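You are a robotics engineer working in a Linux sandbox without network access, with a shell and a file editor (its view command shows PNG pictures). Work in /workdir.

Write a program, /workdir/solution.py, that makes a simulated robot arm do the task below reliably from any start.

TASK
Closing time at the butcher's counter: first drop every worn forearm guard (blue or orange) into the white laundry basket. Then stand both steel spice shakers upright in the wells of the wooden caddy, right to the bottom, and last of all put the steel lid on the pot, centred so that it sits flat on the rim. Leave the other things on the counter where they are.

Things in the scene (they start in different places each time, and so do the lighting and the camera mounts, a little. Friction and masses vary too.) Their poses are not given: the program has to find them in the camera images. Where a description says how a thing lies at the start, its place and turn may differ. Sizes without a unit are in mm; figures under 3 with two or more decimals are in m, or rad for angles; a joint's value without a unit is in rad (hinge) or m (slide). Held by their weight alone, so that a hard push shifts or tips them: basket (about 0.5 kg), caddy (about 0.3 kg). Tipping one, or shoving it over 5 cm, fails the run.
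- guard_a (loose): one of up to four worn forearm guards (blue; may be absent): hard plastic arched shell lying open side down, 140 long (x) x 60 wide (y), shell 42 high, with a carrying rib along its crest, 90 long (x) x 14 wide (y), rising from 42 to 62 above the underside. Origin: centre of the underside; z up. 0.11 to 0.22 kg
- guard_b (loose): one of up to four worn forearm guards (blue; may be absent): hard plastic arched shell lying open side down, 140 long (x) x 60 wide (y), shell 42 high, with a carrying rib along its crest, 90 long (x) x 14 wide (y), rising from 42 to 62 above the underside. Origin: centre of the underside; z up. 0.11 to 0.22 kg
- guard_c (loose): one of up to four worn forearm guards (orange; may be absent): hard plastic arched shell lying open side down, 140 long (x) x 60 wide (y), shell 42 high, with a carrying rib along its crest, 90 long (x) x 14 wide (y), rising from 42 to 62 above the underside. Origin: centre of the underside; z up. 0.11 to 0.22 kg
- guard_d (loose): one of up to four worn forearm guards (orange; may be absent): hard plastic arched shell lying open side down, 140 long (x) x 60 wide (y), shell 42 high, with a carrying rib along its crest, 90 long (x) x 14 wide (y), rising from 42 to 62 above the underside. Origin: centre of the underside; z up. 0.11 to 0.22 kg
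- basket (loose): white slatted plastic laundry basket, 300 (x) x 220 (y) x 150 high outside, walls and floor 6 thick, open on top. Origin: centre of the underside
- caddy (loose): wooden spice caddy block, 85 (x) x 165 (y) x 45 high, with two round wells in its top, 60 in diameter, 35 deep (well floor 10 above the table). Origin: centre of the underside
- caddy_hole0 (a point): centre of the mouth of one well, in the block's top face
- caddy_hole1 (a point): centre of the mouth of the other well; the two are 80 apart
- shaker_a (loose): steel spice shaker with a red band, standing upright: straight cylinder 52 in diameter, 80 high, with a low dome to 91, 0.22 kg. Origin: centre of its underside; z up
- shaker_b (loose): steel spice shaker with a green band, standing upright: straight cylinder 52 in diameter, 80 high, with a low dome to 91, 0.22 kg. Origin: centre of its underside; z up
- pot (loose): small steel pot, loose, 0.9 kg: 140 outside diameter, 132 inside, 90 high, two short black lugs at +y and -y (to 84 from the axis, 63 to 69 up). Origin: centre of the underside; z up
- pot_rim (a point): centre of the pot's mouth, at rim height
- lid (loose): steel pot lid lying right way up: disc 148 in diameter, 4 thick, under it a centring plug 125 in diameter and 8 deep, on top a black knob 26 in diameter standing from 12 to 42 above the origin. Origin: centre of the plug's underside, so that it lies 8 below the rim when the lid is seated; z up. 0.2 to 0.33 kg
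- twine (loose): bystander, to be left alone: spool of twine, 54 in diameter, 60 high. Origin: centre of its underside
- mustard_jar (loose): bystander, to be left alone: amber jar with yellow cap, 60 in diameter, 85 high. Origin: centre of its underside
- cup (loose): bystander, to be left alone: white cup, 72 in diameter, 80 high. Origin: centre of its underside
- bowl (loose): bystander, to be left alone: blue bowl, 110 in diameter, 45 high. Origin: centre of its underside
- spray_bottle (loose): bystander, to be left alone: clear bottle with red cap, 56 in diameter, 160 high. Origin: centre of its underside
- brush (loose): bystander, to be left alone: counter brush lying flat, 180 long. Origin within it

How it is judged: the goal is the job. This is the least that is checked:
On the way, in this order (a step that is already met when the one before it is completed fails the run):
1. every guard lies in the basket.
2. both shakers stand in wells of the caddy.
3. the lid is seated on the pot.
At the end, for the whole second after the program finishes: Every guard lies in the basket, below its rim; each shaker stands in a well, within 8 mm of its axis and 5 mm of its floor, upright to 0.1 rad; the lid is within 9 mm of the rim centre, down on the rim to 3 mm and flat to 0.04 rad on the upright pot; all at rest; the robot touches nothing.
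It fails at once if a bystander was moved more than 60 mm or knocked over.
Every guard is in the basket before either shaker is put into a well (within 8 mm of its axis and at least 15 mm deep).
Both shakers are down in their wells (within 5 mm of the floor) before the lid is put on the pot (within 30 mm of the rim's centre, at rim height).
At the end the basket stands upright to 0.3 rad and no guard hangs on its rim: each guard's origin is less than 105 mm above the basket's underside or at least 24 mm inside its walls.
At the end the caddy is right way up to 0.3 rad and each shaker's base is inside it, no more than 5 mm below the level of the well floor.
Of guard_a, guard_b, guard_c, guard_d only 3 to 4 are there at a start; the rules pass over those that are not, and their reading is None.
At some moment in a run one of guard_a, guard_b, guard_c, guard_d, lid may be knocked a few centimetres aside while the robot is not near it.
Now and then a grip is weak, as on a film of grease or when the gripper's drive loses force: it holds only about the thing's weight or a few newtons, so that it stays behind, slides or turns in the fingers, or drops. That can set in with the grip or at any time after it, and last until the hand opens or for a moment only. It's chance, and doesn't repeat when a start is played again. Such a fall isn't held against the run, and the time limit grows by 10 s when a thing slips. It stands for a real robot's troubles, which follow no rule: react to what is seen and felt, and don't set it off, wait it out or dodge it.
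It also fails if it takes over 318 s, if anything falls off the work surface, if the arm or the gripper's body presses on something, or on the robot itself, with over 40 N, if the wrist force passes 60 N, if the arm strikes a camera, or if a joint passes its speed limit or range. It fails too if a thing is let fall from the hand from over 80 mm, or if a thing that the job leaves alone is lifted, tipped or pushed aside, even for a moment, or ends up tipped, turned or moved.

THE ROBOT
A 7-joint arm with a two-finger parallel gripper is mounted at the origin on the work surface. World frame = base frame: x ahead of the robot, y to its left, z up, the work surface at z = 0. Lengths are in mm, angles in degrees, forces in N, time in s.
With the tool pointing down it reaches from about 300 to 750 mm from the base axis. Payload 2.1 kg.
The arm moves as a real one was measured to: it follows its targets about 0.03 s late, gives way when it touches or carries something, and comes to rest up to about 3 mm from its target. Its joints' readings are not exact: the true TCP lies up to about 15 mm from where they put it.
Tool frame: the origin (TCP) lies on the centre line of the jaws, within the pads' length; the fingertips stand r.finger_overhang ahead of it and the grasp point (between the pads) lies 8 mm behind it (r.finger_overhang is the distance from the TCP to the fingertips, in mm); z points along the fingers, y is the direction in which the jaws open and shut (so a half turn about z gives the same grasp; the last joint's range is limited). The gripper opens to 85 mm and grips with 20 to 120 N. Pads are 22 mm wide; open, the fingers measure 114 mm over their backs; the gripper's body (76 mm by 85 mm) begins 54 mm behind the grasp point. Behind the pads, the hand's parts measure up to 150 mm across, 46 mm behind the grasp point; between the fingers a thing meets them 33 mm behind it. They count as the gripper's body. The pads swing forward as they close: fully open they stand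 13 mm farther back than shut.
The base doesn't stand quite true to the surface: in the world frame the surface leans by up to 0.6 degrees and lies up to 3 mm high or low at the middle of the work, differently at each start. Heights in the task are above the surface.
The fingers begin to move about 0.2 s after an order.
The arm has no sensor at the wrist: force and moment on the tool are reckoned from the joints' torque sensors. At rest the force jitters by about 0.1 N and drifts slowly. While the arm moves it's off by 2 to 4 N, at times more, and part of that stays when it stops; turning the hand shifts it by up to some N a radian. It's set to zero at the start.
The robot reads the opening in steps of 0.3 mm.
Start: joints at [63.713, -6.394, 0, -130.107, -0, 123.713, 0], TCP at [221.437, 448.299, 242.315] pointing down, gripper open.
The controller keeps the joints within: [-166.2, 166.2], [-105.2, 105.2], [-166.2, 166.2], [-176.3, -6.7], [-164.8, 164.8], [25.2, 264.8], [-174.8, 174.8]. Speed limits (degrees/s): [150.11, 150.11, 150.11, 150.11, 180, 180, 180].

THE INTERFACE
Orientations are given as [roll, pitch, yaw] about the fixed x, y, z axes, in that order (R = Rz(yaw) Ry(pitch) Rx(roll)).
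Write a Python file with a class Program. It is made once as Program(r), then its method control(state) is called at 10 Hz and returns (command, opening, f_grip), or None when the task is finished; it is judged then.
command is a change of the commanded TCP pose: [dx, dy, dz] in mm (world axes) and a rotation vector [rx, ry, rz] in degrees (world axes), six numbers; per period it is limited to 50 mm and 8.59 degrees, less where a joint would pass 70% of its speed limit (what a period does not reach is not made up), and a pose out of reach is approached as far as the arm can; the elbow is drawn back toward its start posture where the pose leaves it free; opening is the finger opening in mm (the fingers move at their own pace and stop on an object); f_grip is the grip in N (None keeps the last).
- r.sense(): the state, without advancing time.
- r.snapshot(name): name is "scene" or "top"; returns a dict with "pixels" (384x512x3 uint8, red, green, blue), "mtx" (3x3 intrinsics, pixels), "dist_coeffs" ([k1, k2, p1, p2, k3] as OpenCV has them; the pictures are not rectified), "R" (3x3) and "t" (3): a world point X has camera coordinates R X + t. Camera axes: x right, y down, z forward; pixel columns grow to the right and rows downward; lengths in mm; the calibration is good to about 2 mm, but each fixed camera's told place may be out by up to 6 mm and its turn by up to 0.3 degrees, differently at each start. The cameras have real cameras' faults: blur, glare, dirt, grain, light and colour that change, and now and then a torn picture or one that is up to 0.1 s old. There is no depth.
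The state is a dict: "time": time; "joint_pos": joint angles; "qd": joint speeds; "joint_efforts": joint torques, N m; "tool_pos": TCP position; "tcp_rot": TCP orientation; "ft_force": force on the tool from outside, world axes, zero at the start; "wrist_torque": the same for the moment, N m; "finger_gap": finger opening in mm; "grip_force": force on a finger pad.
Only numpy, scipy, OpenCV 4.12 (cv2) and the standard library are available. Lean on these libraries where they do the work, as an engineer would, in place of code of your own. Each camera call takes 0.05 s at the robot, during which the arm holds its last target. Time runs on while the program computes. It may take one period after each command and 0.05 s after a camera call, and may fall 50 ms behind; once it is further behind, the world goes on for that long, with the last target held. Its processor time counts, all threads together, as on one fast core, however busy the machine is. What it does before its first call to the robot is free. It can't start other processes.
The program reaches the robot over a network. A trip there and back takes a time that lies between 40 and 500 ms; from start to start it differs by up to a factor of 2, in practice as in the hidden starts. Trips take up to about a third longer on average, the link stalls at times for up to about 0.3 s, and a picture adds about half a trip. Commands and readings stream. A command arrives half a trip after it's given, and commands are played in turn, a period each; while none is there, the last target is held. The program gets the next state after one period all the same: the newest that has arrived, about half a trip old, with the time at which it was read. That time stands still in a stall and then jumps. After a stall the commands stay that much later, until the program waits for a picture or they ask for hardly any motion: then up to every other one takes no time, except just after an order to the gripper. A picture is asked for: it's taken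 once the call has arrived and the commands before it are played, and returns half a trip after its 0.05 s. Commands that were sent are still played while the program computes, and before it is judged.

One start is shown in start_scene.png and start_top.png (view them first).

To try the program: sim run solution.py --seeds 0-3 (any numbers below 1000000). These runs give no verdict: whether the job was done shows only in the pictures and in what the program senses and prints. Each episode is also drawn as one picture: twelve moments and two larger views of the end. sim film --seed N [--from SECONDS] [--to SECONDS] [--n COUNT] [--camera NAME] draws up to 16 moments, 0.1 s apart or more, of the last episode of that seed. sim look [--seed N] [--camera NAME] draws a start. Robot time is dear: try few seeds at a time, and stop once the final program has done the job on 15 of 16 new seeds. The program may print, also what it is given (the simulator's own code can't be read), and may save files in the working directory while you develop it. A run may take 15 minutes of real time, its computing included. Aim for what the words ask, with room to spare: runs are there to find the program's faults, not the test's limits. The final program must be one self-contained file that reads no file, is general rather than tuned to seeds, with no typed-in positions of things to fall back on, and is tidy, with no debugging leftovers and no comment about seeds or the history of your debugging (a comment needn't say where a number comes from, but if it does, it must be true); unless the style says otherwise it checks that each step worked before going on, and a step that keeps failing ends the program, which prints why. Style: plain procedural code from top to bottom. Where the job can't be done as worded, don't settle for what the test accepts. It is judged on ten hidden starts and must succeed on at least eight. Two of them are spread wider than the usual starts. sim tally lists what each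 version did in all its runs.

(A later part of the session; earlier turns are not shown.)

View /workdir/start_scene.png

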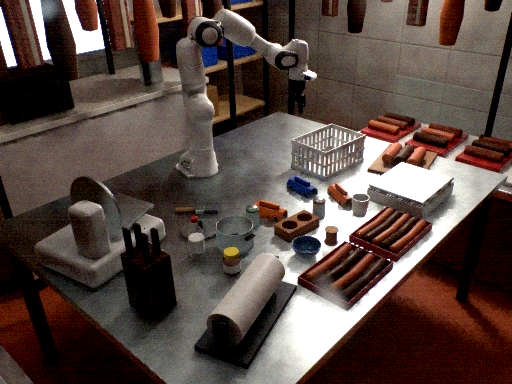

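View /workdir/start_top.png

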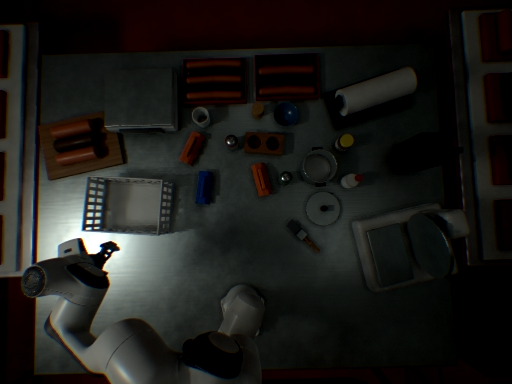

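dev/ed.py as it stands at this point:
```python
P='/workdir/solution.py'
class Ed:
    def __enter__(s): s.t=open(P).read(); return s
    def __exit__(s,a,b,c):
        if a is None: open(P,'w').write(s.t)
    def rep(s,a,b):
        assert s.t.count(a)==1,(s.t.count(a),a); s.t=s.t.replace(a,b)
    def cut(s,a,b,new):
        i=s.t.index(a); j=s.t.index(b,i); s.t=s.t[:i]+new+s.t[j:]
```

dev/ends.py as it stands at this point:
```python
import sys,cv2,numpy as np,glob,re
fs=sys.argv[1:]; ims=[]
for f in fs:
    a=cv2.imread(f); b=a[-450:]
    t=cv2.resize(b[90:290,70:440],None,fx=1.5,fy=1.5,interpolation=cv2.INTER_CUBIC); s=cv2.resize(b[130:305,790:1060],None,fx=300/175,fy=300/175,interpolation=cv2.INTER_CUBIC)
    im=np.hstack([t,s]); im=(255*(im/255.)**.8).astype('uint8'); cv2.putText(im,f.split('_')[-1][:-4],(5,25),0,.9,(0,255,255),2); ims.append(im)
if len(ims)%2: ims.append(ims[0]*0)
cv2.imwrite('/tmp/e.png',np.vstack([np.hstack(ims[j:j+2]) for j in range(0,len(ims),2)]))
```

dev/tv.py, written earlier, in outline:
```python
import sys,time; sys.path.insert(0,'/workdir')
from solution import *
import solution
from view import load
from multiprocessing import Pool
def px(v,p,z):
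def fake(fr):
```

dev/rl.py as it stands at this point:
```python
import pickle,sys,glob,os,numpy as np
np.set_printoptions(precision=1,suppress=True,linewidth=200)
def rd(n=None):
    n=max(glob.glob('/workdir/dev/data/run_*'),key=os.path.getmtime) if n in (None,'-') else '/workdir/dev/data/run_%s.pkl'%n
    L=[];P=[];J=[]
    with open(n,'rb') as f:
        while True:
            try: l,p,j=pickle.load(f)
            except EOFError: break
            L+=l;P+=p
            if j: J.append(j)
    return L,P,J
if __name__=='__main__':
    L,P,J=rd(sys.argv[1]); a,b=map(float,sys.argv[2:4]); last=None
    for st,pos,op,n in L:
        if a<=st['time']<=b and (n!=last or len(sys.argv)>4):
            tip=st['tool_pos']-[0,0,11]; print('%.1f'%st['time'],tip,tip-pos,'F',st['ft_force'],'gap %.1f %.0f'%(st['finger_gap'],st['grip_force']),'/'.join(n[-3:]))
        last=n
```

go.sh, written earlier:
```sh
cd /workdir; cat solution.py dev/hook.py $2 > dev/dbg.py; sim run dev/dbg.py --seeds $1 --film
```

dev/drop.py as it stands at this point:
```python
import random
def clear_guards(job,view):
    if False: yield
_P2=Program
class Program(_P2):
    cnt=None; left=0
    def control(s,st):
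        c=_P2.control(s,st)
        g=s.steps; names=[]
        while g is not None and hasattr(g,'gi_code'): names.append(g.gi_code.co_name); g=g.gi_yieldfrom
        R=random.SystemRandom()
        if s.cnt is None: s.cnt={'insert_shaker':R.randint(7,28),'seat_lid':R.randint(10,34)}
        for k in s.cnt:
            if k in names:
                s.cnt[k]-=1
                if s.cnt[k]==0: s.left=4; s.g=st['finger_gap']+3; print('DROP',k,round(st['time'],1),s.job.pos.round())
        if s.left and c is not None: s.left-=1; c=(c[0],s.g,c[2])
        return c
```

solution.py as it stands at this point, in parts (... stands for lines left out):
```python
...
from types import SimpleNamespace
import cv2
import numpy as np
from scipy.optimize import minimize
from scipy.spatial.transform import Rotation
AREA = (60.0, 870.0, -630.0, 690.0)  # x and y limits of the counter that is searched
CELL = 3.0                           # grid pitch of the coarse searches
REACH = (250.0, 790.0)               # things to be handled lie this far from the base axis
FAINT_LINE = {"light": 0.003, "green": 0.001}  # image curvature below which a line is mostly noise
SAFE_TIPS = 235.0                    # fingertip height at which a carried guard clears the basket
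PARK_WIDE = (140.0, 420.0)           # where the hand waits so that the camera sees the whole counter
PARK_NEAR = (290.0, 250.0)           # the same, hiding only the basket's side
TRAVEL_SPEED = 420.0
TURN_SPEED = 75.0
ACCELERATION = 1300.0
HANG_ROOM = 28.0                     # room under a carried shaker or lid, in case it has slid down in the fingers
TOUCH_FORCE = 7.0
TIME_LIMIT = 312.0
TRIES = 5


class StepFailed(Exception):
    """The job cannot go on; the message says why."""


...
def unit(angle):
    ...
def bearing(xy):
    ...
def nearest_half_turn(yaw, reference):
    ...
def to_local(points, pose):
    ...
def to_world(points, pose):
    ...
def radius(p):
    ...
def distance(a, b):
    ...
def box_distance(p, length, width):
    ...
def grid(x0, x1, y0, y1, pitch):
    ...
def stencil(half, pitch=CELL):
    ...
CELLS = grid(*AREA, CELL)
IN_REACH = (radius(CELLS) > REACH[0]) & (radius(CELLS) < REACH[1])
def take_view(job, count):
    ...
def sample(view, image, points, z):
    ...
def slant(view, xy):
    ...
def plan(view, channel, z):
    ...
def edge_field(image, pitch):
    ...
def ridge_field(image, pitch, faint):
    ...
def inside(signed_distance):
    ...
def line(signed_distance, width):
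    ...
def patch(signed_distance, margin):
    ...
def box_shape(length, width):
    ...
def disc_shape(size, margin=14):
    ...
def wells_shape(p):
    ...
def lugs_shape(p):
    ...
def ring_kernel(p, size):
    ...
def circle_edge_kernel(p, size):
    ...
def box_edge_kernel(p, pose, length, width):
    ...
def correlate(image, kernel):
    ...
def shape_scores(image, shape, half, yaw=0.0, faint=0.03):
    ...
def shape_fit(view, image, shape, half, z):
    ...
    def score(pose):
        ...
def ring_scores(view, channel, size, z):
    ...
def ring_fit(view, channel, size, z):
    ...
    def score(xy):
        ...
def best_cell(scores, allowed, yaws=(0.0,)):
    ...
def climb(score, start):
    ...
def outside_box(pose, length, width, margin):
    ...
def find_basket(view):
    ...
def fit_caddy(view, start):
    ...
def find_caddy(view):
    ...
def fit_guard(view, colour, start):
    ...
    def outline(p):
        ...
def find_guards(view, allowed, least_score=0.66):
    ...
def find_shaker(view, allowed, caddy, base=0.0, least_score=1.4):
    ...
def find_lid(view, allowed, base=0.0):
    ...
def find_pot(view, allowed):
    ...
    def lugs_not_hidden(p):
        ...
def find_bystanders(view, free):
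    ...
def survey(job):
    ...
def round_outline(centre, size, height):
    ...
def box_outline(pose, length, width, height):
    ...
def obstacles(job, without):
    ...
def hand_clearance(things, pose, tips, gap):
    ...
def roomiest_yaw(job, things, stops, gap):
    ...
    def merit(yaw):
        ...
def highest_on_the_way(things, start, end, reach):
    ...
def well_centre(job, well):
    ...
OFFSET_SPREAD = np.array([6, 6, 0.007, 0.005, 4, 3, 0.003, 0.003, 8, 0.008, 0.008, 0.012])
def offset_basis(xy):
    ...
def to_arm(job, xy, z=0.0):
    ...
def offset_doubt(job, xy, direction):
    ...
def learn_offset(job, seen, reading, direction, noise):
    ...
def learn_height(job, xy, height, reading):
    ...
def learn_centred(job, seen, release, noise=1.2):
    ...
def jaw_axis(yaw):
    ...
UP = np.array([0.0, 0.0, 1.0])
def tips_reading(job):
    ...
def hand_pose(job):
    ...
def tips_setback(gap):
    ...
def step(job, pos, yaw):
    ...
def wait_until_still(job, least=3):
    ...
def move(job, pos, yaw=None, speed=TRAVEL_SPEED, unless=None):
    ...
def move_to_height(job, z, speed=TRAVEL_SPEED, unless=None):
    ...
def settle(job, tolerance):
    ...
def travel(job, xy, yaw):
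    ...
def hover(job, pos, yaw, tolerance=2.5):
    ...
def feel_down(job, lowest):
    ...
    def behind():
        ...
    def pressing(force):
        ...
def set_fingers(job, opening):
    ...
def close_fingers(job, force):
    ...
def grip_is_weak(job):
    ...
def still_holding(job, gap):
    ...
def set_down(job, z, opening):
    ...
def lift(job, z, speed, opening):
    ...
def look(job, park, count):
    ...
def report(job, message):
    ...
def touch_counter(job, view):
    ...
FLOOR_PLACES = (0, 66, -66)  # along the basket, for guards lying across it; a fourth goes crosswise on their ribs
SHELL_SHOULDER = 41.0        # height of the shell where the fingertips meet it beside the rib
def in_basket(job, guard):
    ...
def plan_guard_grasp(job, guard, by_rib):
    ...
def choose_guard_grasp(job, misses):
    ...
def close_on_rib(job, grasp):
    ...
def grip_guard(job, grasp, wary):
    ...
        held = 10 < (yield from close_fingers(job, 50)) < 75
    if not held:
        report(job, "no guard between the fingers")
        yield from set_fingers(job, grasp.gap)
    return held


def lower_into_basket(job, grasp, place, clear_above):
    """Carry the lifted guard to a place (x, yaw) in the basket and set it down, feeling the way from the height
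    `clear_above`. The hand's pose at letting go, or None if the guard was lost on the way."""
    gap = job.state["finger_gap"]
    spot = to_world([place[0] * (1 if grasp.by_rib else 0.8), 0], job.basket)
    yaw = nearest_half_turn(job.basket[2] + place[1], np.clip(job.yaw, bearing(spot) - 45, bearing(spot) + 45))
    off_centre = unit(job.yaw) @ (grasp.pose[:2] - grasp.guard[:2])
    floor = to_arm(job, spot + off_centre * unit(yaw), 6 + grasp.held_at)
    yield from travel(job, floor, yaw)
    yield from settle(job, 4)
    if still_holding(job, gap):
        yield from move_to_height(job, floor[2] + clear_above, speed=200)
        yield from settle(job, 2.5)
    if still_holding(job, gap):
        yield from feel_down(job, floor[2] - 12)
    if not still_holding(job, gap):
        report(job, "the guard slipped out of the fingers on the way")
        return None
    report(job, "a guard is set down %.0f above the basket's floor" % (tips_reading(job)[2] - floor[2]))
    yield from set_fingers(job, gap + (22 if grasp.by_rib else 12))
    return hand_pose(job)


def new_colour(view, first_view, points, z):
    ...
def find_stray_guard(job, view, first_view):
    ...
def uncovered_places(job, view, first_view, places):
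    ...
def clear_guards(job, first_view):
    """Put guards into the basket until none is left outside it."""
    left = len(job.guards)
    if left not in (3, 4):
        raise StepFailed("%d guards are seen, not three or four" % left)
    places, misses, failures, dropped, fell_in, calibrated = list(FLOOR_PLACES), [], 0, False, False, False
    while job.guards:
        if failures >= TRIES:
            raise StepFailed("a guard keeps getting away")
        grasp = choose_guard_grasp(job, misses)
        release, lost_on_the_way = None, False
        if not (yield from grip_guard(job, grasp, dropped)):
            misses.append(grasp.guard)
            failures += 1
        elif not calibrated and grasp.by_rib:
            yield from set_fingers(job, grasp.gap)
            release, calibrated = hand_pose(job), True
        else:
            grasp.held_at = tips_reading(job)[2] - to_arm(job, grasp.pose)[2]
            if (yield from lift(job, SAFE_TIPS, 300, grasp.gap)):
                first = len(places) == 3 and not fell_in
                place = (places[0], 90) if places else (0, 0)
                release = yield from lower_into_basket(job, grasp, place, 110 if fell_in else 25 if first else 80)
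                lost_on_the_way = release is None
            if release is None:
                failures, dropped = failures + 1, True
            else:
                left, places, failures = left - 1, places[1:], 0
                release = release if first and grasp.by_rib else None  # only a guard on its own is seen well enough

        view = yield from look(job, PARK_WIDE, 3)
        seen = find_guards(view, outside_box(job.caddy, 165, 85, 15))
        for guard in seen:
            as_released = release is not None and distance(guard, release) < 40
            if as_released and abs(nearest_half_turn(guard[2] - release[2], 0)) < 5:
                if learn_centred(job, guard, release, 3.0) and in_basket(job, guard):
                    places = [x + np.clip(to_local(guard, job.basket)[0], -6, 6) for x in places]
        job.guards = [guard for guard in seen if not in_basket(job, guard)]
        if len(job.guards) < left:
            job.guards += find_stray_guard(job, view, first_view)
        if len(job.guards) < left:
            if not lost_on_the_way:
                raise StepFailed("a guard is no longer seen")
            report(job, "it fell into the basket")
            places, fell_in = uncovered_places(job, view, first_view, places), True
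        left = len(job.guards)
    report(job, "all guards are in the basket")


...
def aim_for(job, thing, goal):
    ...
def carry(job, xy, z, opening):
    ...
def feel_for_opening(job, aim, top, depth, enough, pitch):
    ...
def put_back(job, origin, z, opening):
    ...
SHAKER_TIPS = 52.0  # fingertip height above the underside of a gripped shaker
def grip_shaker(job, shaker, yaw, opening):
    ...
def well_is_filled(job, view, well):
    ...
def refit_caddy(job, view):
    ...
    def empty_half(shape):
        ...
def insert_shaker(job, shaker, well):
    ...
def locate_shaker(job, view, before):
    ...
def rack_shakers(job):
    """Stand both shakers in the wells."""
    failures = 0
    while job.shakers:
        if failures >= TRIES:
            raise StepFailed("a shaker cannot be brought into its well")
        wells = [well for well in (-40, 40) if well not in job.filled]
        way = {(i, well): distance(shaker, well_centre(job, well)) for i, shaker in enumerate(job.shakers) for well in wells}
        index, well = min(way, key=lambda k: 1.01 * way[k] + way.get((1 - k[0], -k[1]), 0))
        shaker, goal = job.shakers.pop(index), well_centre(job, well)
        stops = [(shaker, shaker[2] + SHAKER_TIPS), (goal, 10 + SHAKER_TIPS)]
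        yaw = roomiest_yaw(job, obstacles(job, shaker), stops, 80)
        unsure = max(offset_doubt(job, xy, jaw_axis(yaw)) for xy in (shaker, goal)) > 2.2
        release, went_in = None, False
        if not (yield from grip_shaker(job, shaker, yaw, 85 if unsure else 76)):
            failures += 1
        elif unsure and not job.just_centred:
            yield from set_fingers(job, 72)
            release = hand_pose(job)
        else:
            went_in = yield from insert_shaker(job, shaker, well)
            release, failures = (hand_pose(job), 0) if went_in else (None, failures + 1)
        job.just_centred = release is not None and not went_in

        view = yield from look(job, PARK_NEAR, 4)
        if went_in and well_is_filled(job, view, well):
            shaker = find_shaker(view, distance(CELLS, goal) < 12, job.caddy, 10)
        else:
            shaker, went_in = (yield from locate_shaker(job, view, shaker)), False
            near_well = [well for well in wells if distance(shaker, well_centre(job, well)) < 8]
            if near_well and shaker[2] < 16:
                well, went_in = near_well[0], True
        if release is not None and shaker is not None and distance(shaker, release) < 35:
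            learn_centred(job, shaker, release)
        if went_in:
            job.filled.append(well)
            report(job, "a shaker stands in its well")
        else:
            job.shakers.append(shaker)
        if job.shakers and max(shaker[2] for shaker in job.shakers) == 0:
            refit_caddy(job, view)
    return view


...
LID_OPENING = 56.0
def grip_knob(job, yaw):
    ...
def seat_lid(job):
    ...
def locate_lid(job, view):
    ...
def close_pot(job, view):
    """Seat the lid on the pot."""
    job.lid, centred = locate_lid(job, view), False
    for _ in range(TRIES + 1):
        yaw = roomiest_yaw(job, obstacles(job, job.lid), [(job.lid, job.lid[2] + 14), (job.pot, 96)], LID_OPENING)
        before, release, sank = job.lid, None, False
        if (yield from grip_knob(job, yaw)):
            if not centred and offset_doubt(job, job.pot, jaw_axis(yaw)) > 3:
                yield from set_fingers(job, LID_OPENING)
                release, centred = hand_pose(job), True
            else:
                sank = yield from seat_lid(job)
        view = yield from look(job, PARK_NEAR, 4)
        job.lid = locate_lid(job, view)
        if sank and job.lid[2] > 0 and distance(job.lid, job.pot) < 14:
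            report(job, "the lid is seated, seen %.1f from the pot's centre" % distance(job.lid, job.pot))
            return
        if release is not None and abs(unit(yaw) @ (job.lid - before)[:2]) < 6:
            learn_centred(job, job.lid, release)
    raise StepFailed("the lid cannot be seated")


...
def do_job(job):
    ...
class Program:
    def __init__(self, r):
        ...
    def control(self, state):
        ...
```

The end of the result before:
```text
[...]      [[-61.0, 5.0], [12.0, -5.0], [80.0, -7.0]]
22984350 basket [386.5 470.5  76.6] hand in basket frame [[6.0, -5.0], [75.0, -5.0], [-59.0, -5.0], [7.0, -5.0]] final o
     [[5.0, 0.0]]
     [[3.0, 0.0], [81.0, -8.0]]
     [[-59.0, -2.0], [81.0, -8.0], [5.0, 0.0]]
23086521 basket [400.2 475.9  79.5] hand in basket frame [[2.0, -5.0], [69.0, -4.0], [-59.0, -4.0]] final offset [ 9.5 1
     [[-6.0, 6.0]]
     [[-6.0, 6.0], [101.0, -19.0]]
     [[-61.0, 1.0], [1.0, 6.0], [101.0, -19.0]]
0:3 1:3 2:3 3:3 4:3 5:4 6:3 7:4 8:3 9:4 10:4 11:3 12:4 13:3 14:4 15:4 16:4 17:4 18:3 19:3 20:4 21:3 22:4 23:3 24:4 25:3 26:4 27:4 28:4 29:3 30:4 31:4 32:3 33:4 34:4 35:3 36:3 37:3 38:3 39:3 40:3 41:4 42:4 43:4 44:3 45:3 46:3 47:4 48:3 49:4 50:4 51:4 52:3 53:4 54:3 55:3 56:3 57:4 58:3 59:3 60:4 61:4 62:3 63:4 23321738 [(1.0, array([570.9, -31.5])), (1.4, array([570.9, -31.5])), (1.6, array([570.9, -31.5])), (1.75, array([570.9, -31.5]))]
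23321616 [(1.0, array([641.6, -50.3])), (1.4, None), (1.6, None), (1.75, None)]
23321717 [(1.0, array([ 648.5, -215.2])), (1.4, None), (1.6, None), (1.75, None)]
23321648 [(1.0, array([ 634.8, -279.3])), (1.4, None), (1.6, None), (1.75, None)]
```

```bash
cd /workdir/dev; python3 - <<'E'
from ed import Ed
with Ed() as e:
    e.rep("TIME_LIMIT = 312.0\n","")
    e.cut("        for guard in seen:\n            as_released","        job.guards = [guard for guard in seen if not",'''        for guard in seen:
            as_released = release is not None and distance(guard, release) < 40
            if as_released and abs(nearest_half_turn(guard[2] - release[2], 0)) < 5:
                xy = guard[:2] - slant(view, guard) * (6 if in_basket(job, guard) else 0)  # the floor is 6 thick
                if learn_centred(job, xy, release, 3.0) and in_basket(job, guard):
                    places = [x + np.clip(to_local(xy, job.basket)[0], -6, 6) for x in places]
''')
    e.rep('''        view = yield from look(job, PARK_NEAR, 4)
        if went_in and''','''        view = yield from look(job, PARK_NEAR, 4)
        for other in job.shakers:
            seen = find_shaker(view, distance(CELLS, other) < 25, job.caddy, other[2])
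            other[:2] = other[:2] if seen is None else seen
        if went_in and''')
E
cat > drop.py <<'E'
import random
def rack_shakers(job):
    return (yield from look(job,PARK_NEAR,4))
_P2=Program
class Program(_P2):
    cnt=None; left=0; n=0; was=False
    def control(s,st):
        c=_P2.control(s,st)
        g=s.steps; names=[]
        while g is not None and hasattr(g,'gi_code'): names.append(g.gi_code.co_name); g=g.gi_yieldfrom
        R=random.SystemRandom()
        if s.cnt is None: s.cnt={'seat_lid':R.randint(8,34),'g':0}; s.which=R.sample([1,2,3],2)
        now='clear_guards' in names and ('lift' in names or 'lower_into_basket' in names)
        if now and not s.was:
            s.n+=1; s.cnt['g']=R.randint(6,34) if s.n in s.which else -1
        s.was=now
        if now: names.append('g')
        for k in s.cnt:
            if k in names:
                s.cnt[k]-=1
                if s.cnt[k]==0: s.left=5; s.g=st['finger_gap']+4; print('DROP',k,round(st['time'],1),s.job.pos.round())
        if s.left and c is not None: s.left-=1; c=(c[0],s.g,c[2])
        return c
E
cd ..; time bash dev/go.sh 210-213 dev/drop.py; cd dev; python3 ends.py ../pics/film_*_21[0-3].png
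```

View /tmp/e.png

```text
seed 210: stopped at 29.06 s: the program stopped with an error, or used up its computing time (29.06 s, 3.27 s of it while the program computed)
  peaks (forces smoothed over 0.04 s; joint_speed as a share of its limit): {'wrist_N': 19.07, 'joint_speed': 0.48}
  printed:
    Traceback (most recent call last):
      File "/workdir/dev/dbg.py", line 1255, in control
        s.n+=1; s.cnt['g']=R.randint(6,34) if s.n in s.which else -1
        ^^^^^^
    TypeError: can only concatenate str (not "int") to str
    /workdir/dev/data/run_23553341.pkl
       learn at [375.  15.   0.] dir [0. 0. 1.] surprise 3.5 doubt 8.2 raw 3.5
     11.3 s  the counter is felt at 3.5
       learn at [415. 130.   0.] dir [0.81 0.58 0.  ] surprise 10.9 doubt 7.3 raw 10.9
seed 211: stopped at 35.65 s: the program stopped with an error, or used up its computing time (35.65 s, 3.3 s of it while the program computed)
  peaks (forces smoothed over 0.04 s; joint_speed as a share of its limit): {'wrist_N': 17.6, 'joint_speed': 0.46}
  printed:
    Traceback (most recent call last):
      File "/workdir/dev/dbg.py", line 1255, in control
        s.n+=1; s.cnt['g']=R.randint(6,34) if s.n in s.which else -1
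        ^^^^^^
    TypeError: can only concatenate str (not "int") to str
    /workdir/dev/data/run_23553523.pkl
       learn at [375.  15.   0.] dir [0. 0. 1.] surprise 4.2 doubt 8.2 raw 4.2
     12.2 s  the counter is felt at 4.2
       learn at [655. 272.  41.] dir [0. 0. 1.] surprise 6.0 doubt 5.0 raw 9.6
       learn at [650. 270.   0.] dir [-0.96 -0.28  0.  ] surprise -7.0 doubt 7.5 raw -7.0
seed 212: stopped at 30.26 s: the program stopped with an error, or used up its computing time (30.26 s, 3.25 s of it while the program computed)
  peaks (forces smoothed over 0.04 s; joint_speed as a share of its limit): {'wrist_N': 26.08, 'joint_speed': 0.59}
  printed:
    Traceback (most recent call last):
      File "/workdir/dev/dbg.py", line 1255, in control
        s.n+=1; s.cnt['g']=R.randint(6,34) if s.n in s.which else -1
        ^^^^^^
    TypeError: can only concatenate str (not "int") to str
    /workdir/dev/data/run_23553394.pkl
       learn at [315. -45.   0.] dir [0. 0. 1.] surprise 5.4 doubt 8.4 raw 5.4
     10.7 s  the counter is felt at 5.4
       learn at [430.  44.   0.] dir [-0.97  0.26  0.  ] surprise -3.0 doubt 7.2 raw -3.0
seed 213: stopped at 32.43 s: the program stopped with an error, or used up its computing time (32.43 s, 3.21 s of it while the program computed)
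  peaks (forces smoothed over 0.04 s; joint_speed as a share of its limit): {'wrist_N': 19.86, 'joint_speed': 0.53}
  printed:
    Traceback (most recent call last):
      File "/workdir/dev/dbg.py", line 1255, in control
        s.n+=1; s.cnt['g']=R.randint(6,34) if s.n in s.which else -1
        ^^^^^^
    TypeError: can only concatenate str (not "int") to str
    /workdir/dev/data/run_23553390.pkl
       learn at [345. -30.   0.] dir [0. 0. 1.] surprise 4.6 doubt 8.3 raw 4.6
     10.8 s  the counter is felt at 4.6
       learn at [669.  61.  41.] dir [0. 0. 1.] surprise 7.2 doubt 4.7 raw 11.0
       learn at [671.  63.   0.] dir [0.09 1.   0.  ] surprise -2.2 doubt 6.9 raw -2.2
seed 210 drawn, picture: /workdir/pics/film_87_210.png
seed 211 drawn, picture: /workdir/pics/film_87_211.png
seed 212 drawn, picture: /workdir/pics/film_87_212.png
seed 213 drawn, picture: /workdir/pics/film_87_213.png
4 run

real	0m33.251s
user	0m0.033s
sys	0m0.002s
```

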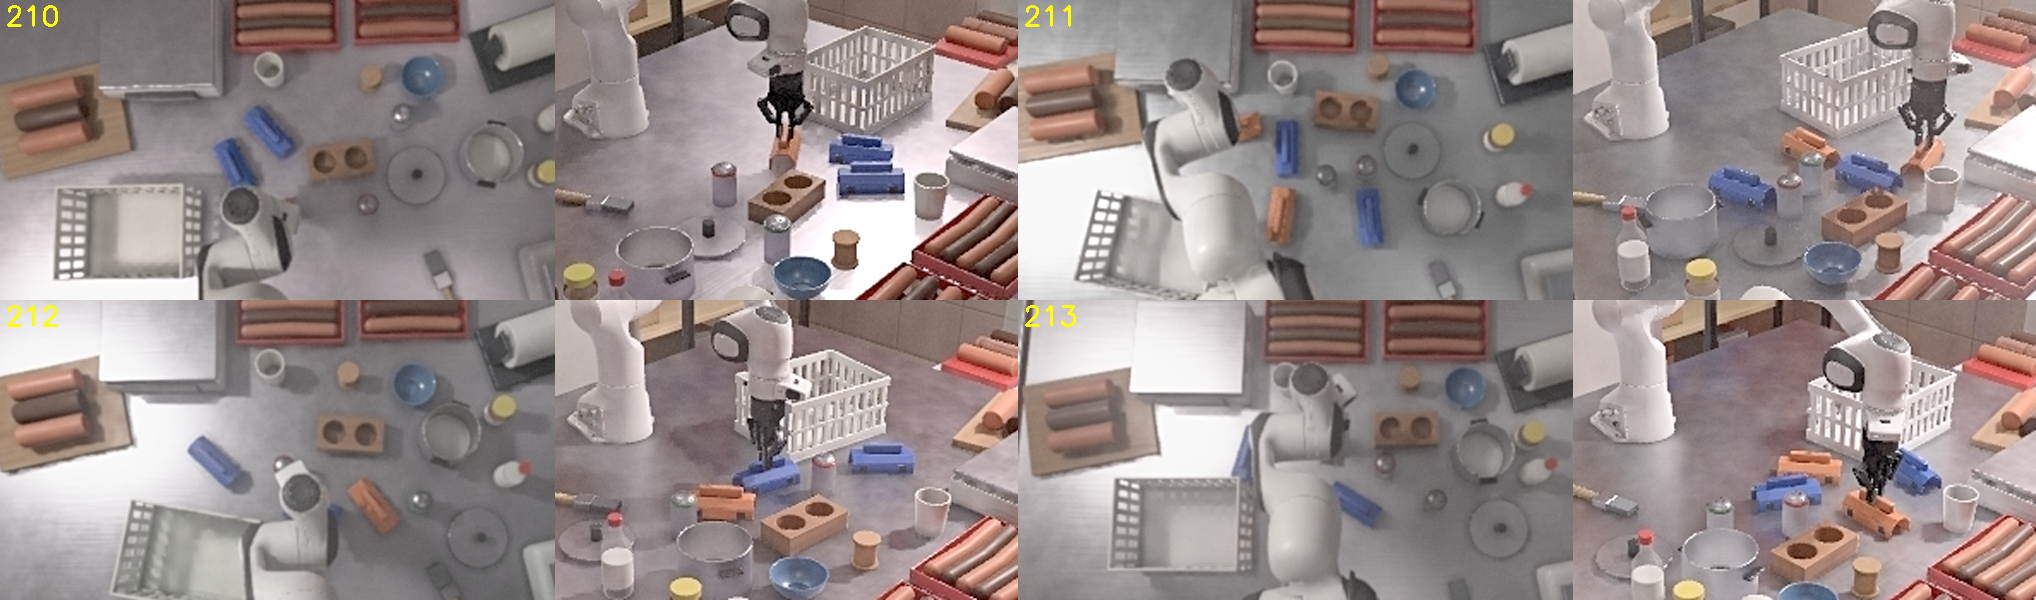

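```bash
cd /workdir; wc -l solution.py; grep '^def ' solution.py | awk '{print $2}' | cut -d'(' -f1 | sort | uniq -d; sed -i 's/left=0; n=0;/left=0; m=0;/; s/s\.n+=1/s.m+=1/; s/if s\.n in s.which/if s.m in s.which/' dev/drop.py; time bash dev/go.sh 210 dev/drop.py
```

```text
1203 solution.py
seed 210: ran (168.45 s, 8.64 s of it while the program computed)
  peaks (forces smoothed over 0.04 s; joint_speed as a share of its limit): {'wrist_N': 23.59, 'joint_speed': 0.49}
  printed:
    /workdir/dev/data/run_23595991.pkl
       learn at [375.  15.   0.] dir [0. 0. 1.] surprise 3.5 doubt 8.2 raw 3.5
     11.7 s  the counter is felt at 3.5
       learn at [415. 130.   0.] dir [0.81 0.58 0.  ] surprise 10.9 doubt 7.3 raw 10.9
     36.5 s  a guard is set down 0 above the basket's floor
       learn at [388. 452.   0.] dir [0.01 1.   0.  ] surprise 11.6 doubt 6.0 raw 18.0
       learn at [649. 141.  41.] dir [0. 0. 1.] surprise 3.9 doubt 4.3 raw 6.9
    DROP g 51.0 [637. 180. 235.]
     53.4 s  the guard slipped out of the fingers on the way
    DROP g 65.1 [594. 245. 235.]
     66.9 s  the guard slipped out of the fingers on the way
     68.0 s  it fell into the basket
     78.8 s  no guard between the fingers
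    102.7 s  a guard is set down 24 above the basket's floor
    105.5 s  all guards are in the basket
       lid [ 526.  -241.2    0. ] lid-pot [-39.5 178.1]
       learn at [ 526. -241.   12.] dir [0. 0. 1.] surprise 2.2 doubt 2.8 raw 7.2
       lid [ 525.9 -241.9    0. ] lid-pot [-39.6 177.4]
       learn at [ 526. -242.    0.] dir [0.88 0.47 0.  ] surprise 0.3 doubt 4.2 raw 8.3
       learn at [ 526. -242.   12.] dir [0. 0. 1.] surprise 0.4 doubt 1.1 raw 7.3
    DROP seat_lid 135.9 [ 534. -243.  143.]
    138.0 s  it slipped out of the fingers on the way
       lid [ 538.4 -272.9    0. ] lid-pot [-27.1 145.9]
       learn at [ 538. -273.   12.] dir [0. 0. 1.] surprise 0.1 doubt 0.9 raw 7.6
    160.4 s  it sinks 8.3 of 8 at try 1
       opening: hand-aim [ 0.4 -0.  82.2]
       lid [ 567.1 -420.3   84. ] lid-pot [ 1.7 -1.5]
    165.8 s  the lid is seated, seen 2.2 from the pot's centre
    165.8 s  done
seed 210 drawn, picture: /workdir/pics/film_88_210.png
1 run

real	2m26.089s
user	0m0.024s
sys	0m0.012s
```

```bash
cd /workdir; time bash dev/go.sh 211-213 dev/drop.py; cd dev; python3 ends.py ../pics/film_88_210.png ../pics/film_91_21[1-3].png
```

View /tmp/e.png

```text
seed 211: stopped at 328.01 s: out of time (328.01 s, 7.92 s of it while the program computed)
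  peaks (forces smoothed over 0.04 s; joint_speed as a share of its limit): {'wrist_N': 17.98, 'joint_speed': 0.46}
  printed:
    /workdir/dev/data/run_23747161.pkl
       learn at [375.  15.   0.] dir [0. 0. 1.] surprise 4.3 doubt 8.2 raw 4.3
     11.9 s  the counter is felt at 4.3
       learn at [655. 272.  41.] dir [0. 0. 1.] surprise 6.0 doubt 5.0 raw 9.6
       learn at [650. 271.   0.] dir [-0.96 -0.28  0.  ] surprise -7.1 doubt 7.5 raw -7.1
    DROP g 38.4 [343. 418. 235.]
     40.7 s  the guard slipped out of the fingers on the way
     42.4 s  it fell into the basket
     67.5 s  a guard is set down 4 above the basket's floor
    DROP g 81.6 [608. 132. 235.]
     84.1 s  the guard slipped out of the fingers on the way
    103.8 s  a guard is set down 62 above the basket's floor
    125.6 s  a guard is set down 63 above the basket's floor
    128.0 s  all guards are in the basket
       lid [ 604.  -198.7    0. ] lid-pot [155.6  90.4]
       learn at [ 604. -199.   12.] dir [0. 0. 1.] surprise -0.4 doubt 3.1 raw 6.3
       lid [ 600.3 -201.1    0. ] lid-pot [151.9  87.9]
       learn at [ 600. -201.    0.] dir [0.94 0.33 0.  ] surprise 5.5 doubt 4.6 raw 10.5
       learn at [ 600. -201.   12.] dir [0. 0. 1.] surprise 0.0 doubt 1.1 raw 6.3
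    DROP seat_lid 157.4 [ 497. -247.  137.]
    158.7 s  it slipped out of the fingers on the way
       lid [ 452.5 -274.1   84. ] lid-pot [ 4.  14.9]
    220.5 s  it does not go in
       opening: hand-aim [ 5.2  7.  84. ]
       lid [ 458.4 -276.3   84. ] lid-pot [10.  12.8]
    284.1 s  it does not go in
       opening: hand-aim [ 5.8  7.7 83.8]
       lid [ 462.5 -276.8   84. ] lid-pot [14.1 12.2]
seed 212: ran (132.41 s, 7.54 s of it while the program computed)
  peaks (forces smoothed over 0.04 s; joint_speed as a share of its limit): {'wrist_N': 20.04, 'joint_speed': 0.59}
  printed:
    /workdir/dev/data/run_23747162.pkl
       learn at [315. -45.   0.] dir [0. 0. 1.] surprise 5.5 doubt 8.4 raw 5.5
     10.6 s  the counter is felt at 5.5
       learn at [430.  44.   0.] dir [-0.97  0.26  0.  ] surprise -2.9 doubt 7.2 raw -2.9
     38.2 s  a guard is set down -1 above the basket's floor
       learn at [327. 316.   0.] dir [0.2  0.98 0.  ] surprise 4.0 doubt 7.4 raw 4.4
       learn at [562. 294.  41.] dir [0. 0. 1.] surprise 6.6 doubt 5.0 raw 11.0
    DROP g 53.8 [337. 385. 235.]
     55.7 s  the guard slipped out of the fingers on the way
     57.3 s  it fell into the basket
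    DROP g 70.2 [312. 255. 235.]
     72.0 s  the guard slipped out of the fingers on the way
     73.5 s  it fell into the basket
     73.5 s  all guards are in the basket
       lid [ 355.8 -373.5    0. ] lid-pot [-256.  -74.]
       learn at [ 356. -374.   12.] dir [0. 0. 1.] surprise 4.2 doubt 3.6 raw 9.9
       lid [ 353.5 -373.5    0. ] lid-pot [-258.5  -74. ]
       learn at [ 353. -373.    0.] dir [ 0.91 -0.4   0.  ] surprise 3.0 doubt 4.8 raw 5.1
       learn at [ 353. -373.   12.] dir [0. 0. 1.] surprise 0.5 doubt 1.1 raw 9.9
    DROP seat_lid 101.2 [ 383. -366.  146.]
    103.5 s  it slipped out of the fingers on the way
       lid [ 408.1 -356.4    0. ] lid-pot [-203.9  -57. ]
       learn at [ 408. -356.   12.] dir [0. 0. 1.] surprise 0.5 doubt 0.9 raw 10.7
    126.0 s  it sinks 7.9 of 8 at try 1
       opening: hand-aim [ 0.3 -0.4 82.3]
       lid [ 613.2 -301.2   84. ] lid-pot [ 1.2 -1.8]
    129.9 s  the lid is seated, seen 2.1 from the pot's centre
    129.9 s  done
seed 213: ran (89.28 s, 6.52 s of it while the program computed)
  peaks (forces smoothed over 0.04 s; joint_speed as a share of its limit): {'wrist_N': 19.81, 'joint_speed': 0.53}
  printed:
    /workdir/dev/data/run_23747167.pkl
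       learn at [345. -30.   0.] dir [0. 0. 1.] surprise 4.6 doubt 8.3 raw 4.6
     10.7 s  the counter is felt at 4.6
       learn at [669.  61.  41.] dir [0. 0. 1.] surprise 7.2 doubt 4.7 raw 11.0
       learn at [671.  63.   0.] dir [0.09 1.   0.  ] surprise -1.9 doubt 6.9 raw -1.9
    DROP g 35.6 [412. 400. 235.]
     37.9 s  the guard slipped out of the fingers on the way
     54.4 s  a guard is set down -0 above the basket's floor
       learn at [408. 408.   0.] dir [-0.01  1.    0.  ] surprise -6.1 doubt 4.4 raw -7.6
    DROP g 69.5 [417. 417. 235.]
     70.7 s  the guard slipped out of the fingers on the way
     83.6 s  it slipped out of the fingers
     86.1 s  stopped: a guard is no longer seen
seed 211 drawn, picture: /workdir/pics/film_91_211.png
seed 212 drawn, picture: /workdir/pics/film_91_212.png
seed 213 drawn, picture: /workdir/pics/film_91_213.png
3 run

real	5m26.386s
user	0m0.032s
sys	0m0.017s
```

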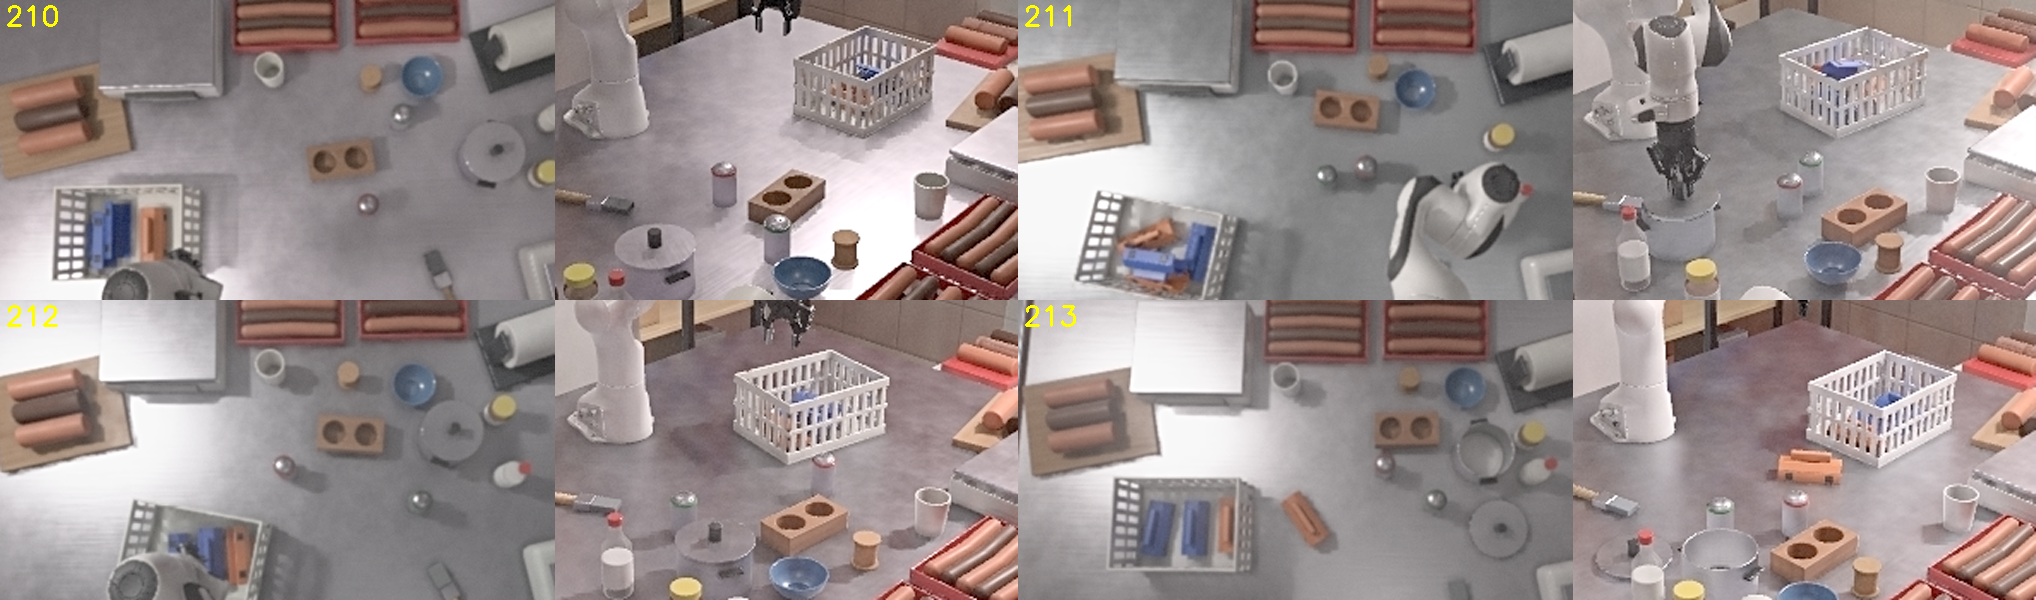

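```bash
cd /workdir/dev; cat > z8.py <<'E'
from tv import *
from rl import rd
L,P,J=rd('23747167'); j=SimpleNamespace(**J[-1]); v0=take_view(fake(P[0][1]),6); ims=[]
for k in range(2,len(P)):
    v=take_view(fake(P[k][1]),3); seen=find_guards(v,outside_box(j.caddy,165,85,15)); j.guards=[g for g in seen if not in_basket(j,g)]
    print(round(P[k][0]),[(g.round().tolist(),bool(in_basket(j,g))) for g in seen],'stray',find_stray_guard(j,v,v0))
    a=sample(v,v['pixels'],grid(150,750,-50,650,1.5)[::-1,::-1],18); ims.append((255*(a/a.max())**.7).astype('uint8')[...,::-1])
cv2.imwrite('/tmp/a.png',np.hstack(ims)); print(j.basket)
E
python3 z8.py; python3 rl.py 23747167 79 84 | cut -c1-130
```

View /tmp/a.png

```text
40 [([482.0, -8.0, 60.0], False), ([441.0, 112.0, 37.0], False), ([614.0, 279.0, 167.0], False)] stray [array([ 696. , -154.3,   92.8])]
57 [([482.0, -8.0, 60.0], False), ([441.0, 112.0, 37.0], False), ([409.0, 411.0, 0.0], True), ([419.0, 333.0, -1.0], True)] stray []
72 [([441.0, 112.0, 37.0], False), ([408.0, 411.0, 0.0], True), ([407.0, 507.0, 172.0], True)] stray [array([ 697.7, -155.6,   92.8])]
86 [([439.0, 116.0, 37.0], False), ([408.0, 411.0, 0.0], True), ([407.0, 507.0, 172.0], True)] stray []
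[412.  401.7  90.8]
81.6 [440.1 108.4  54.7] [ 0.1 -0.   0.8] F [-1.8  0.3  1.5] gap 56.0 0 close_on_rib/close_fingers/set_fingers
82.3 [440.3 108.4  54.7] [ 0.3 -0.   0.8] F [-8.  -3.5 23.7] gap 12.9 35 close_fingers/set_fingers/wait_until_still
82.4 [440.4 108.6  54.9] [ 0.4  0.2 -3.4] F [-2.2 -0.1  1.3] gap 12.6 52 lift/move_to_height/move
82.7 [440.5 108.6  55.1] [  0.5   0.2 -36.1] F [-1.   0.8 -1.3] gap 13.7 13 clear_guards/lift/wait_until_still
83.6 [440.4 109.1  91.5] [ 0.5  0.7 -5.2] F [-0.5  0.5 -0.2] gap 0.0 0 travel/move_to_height/move
```

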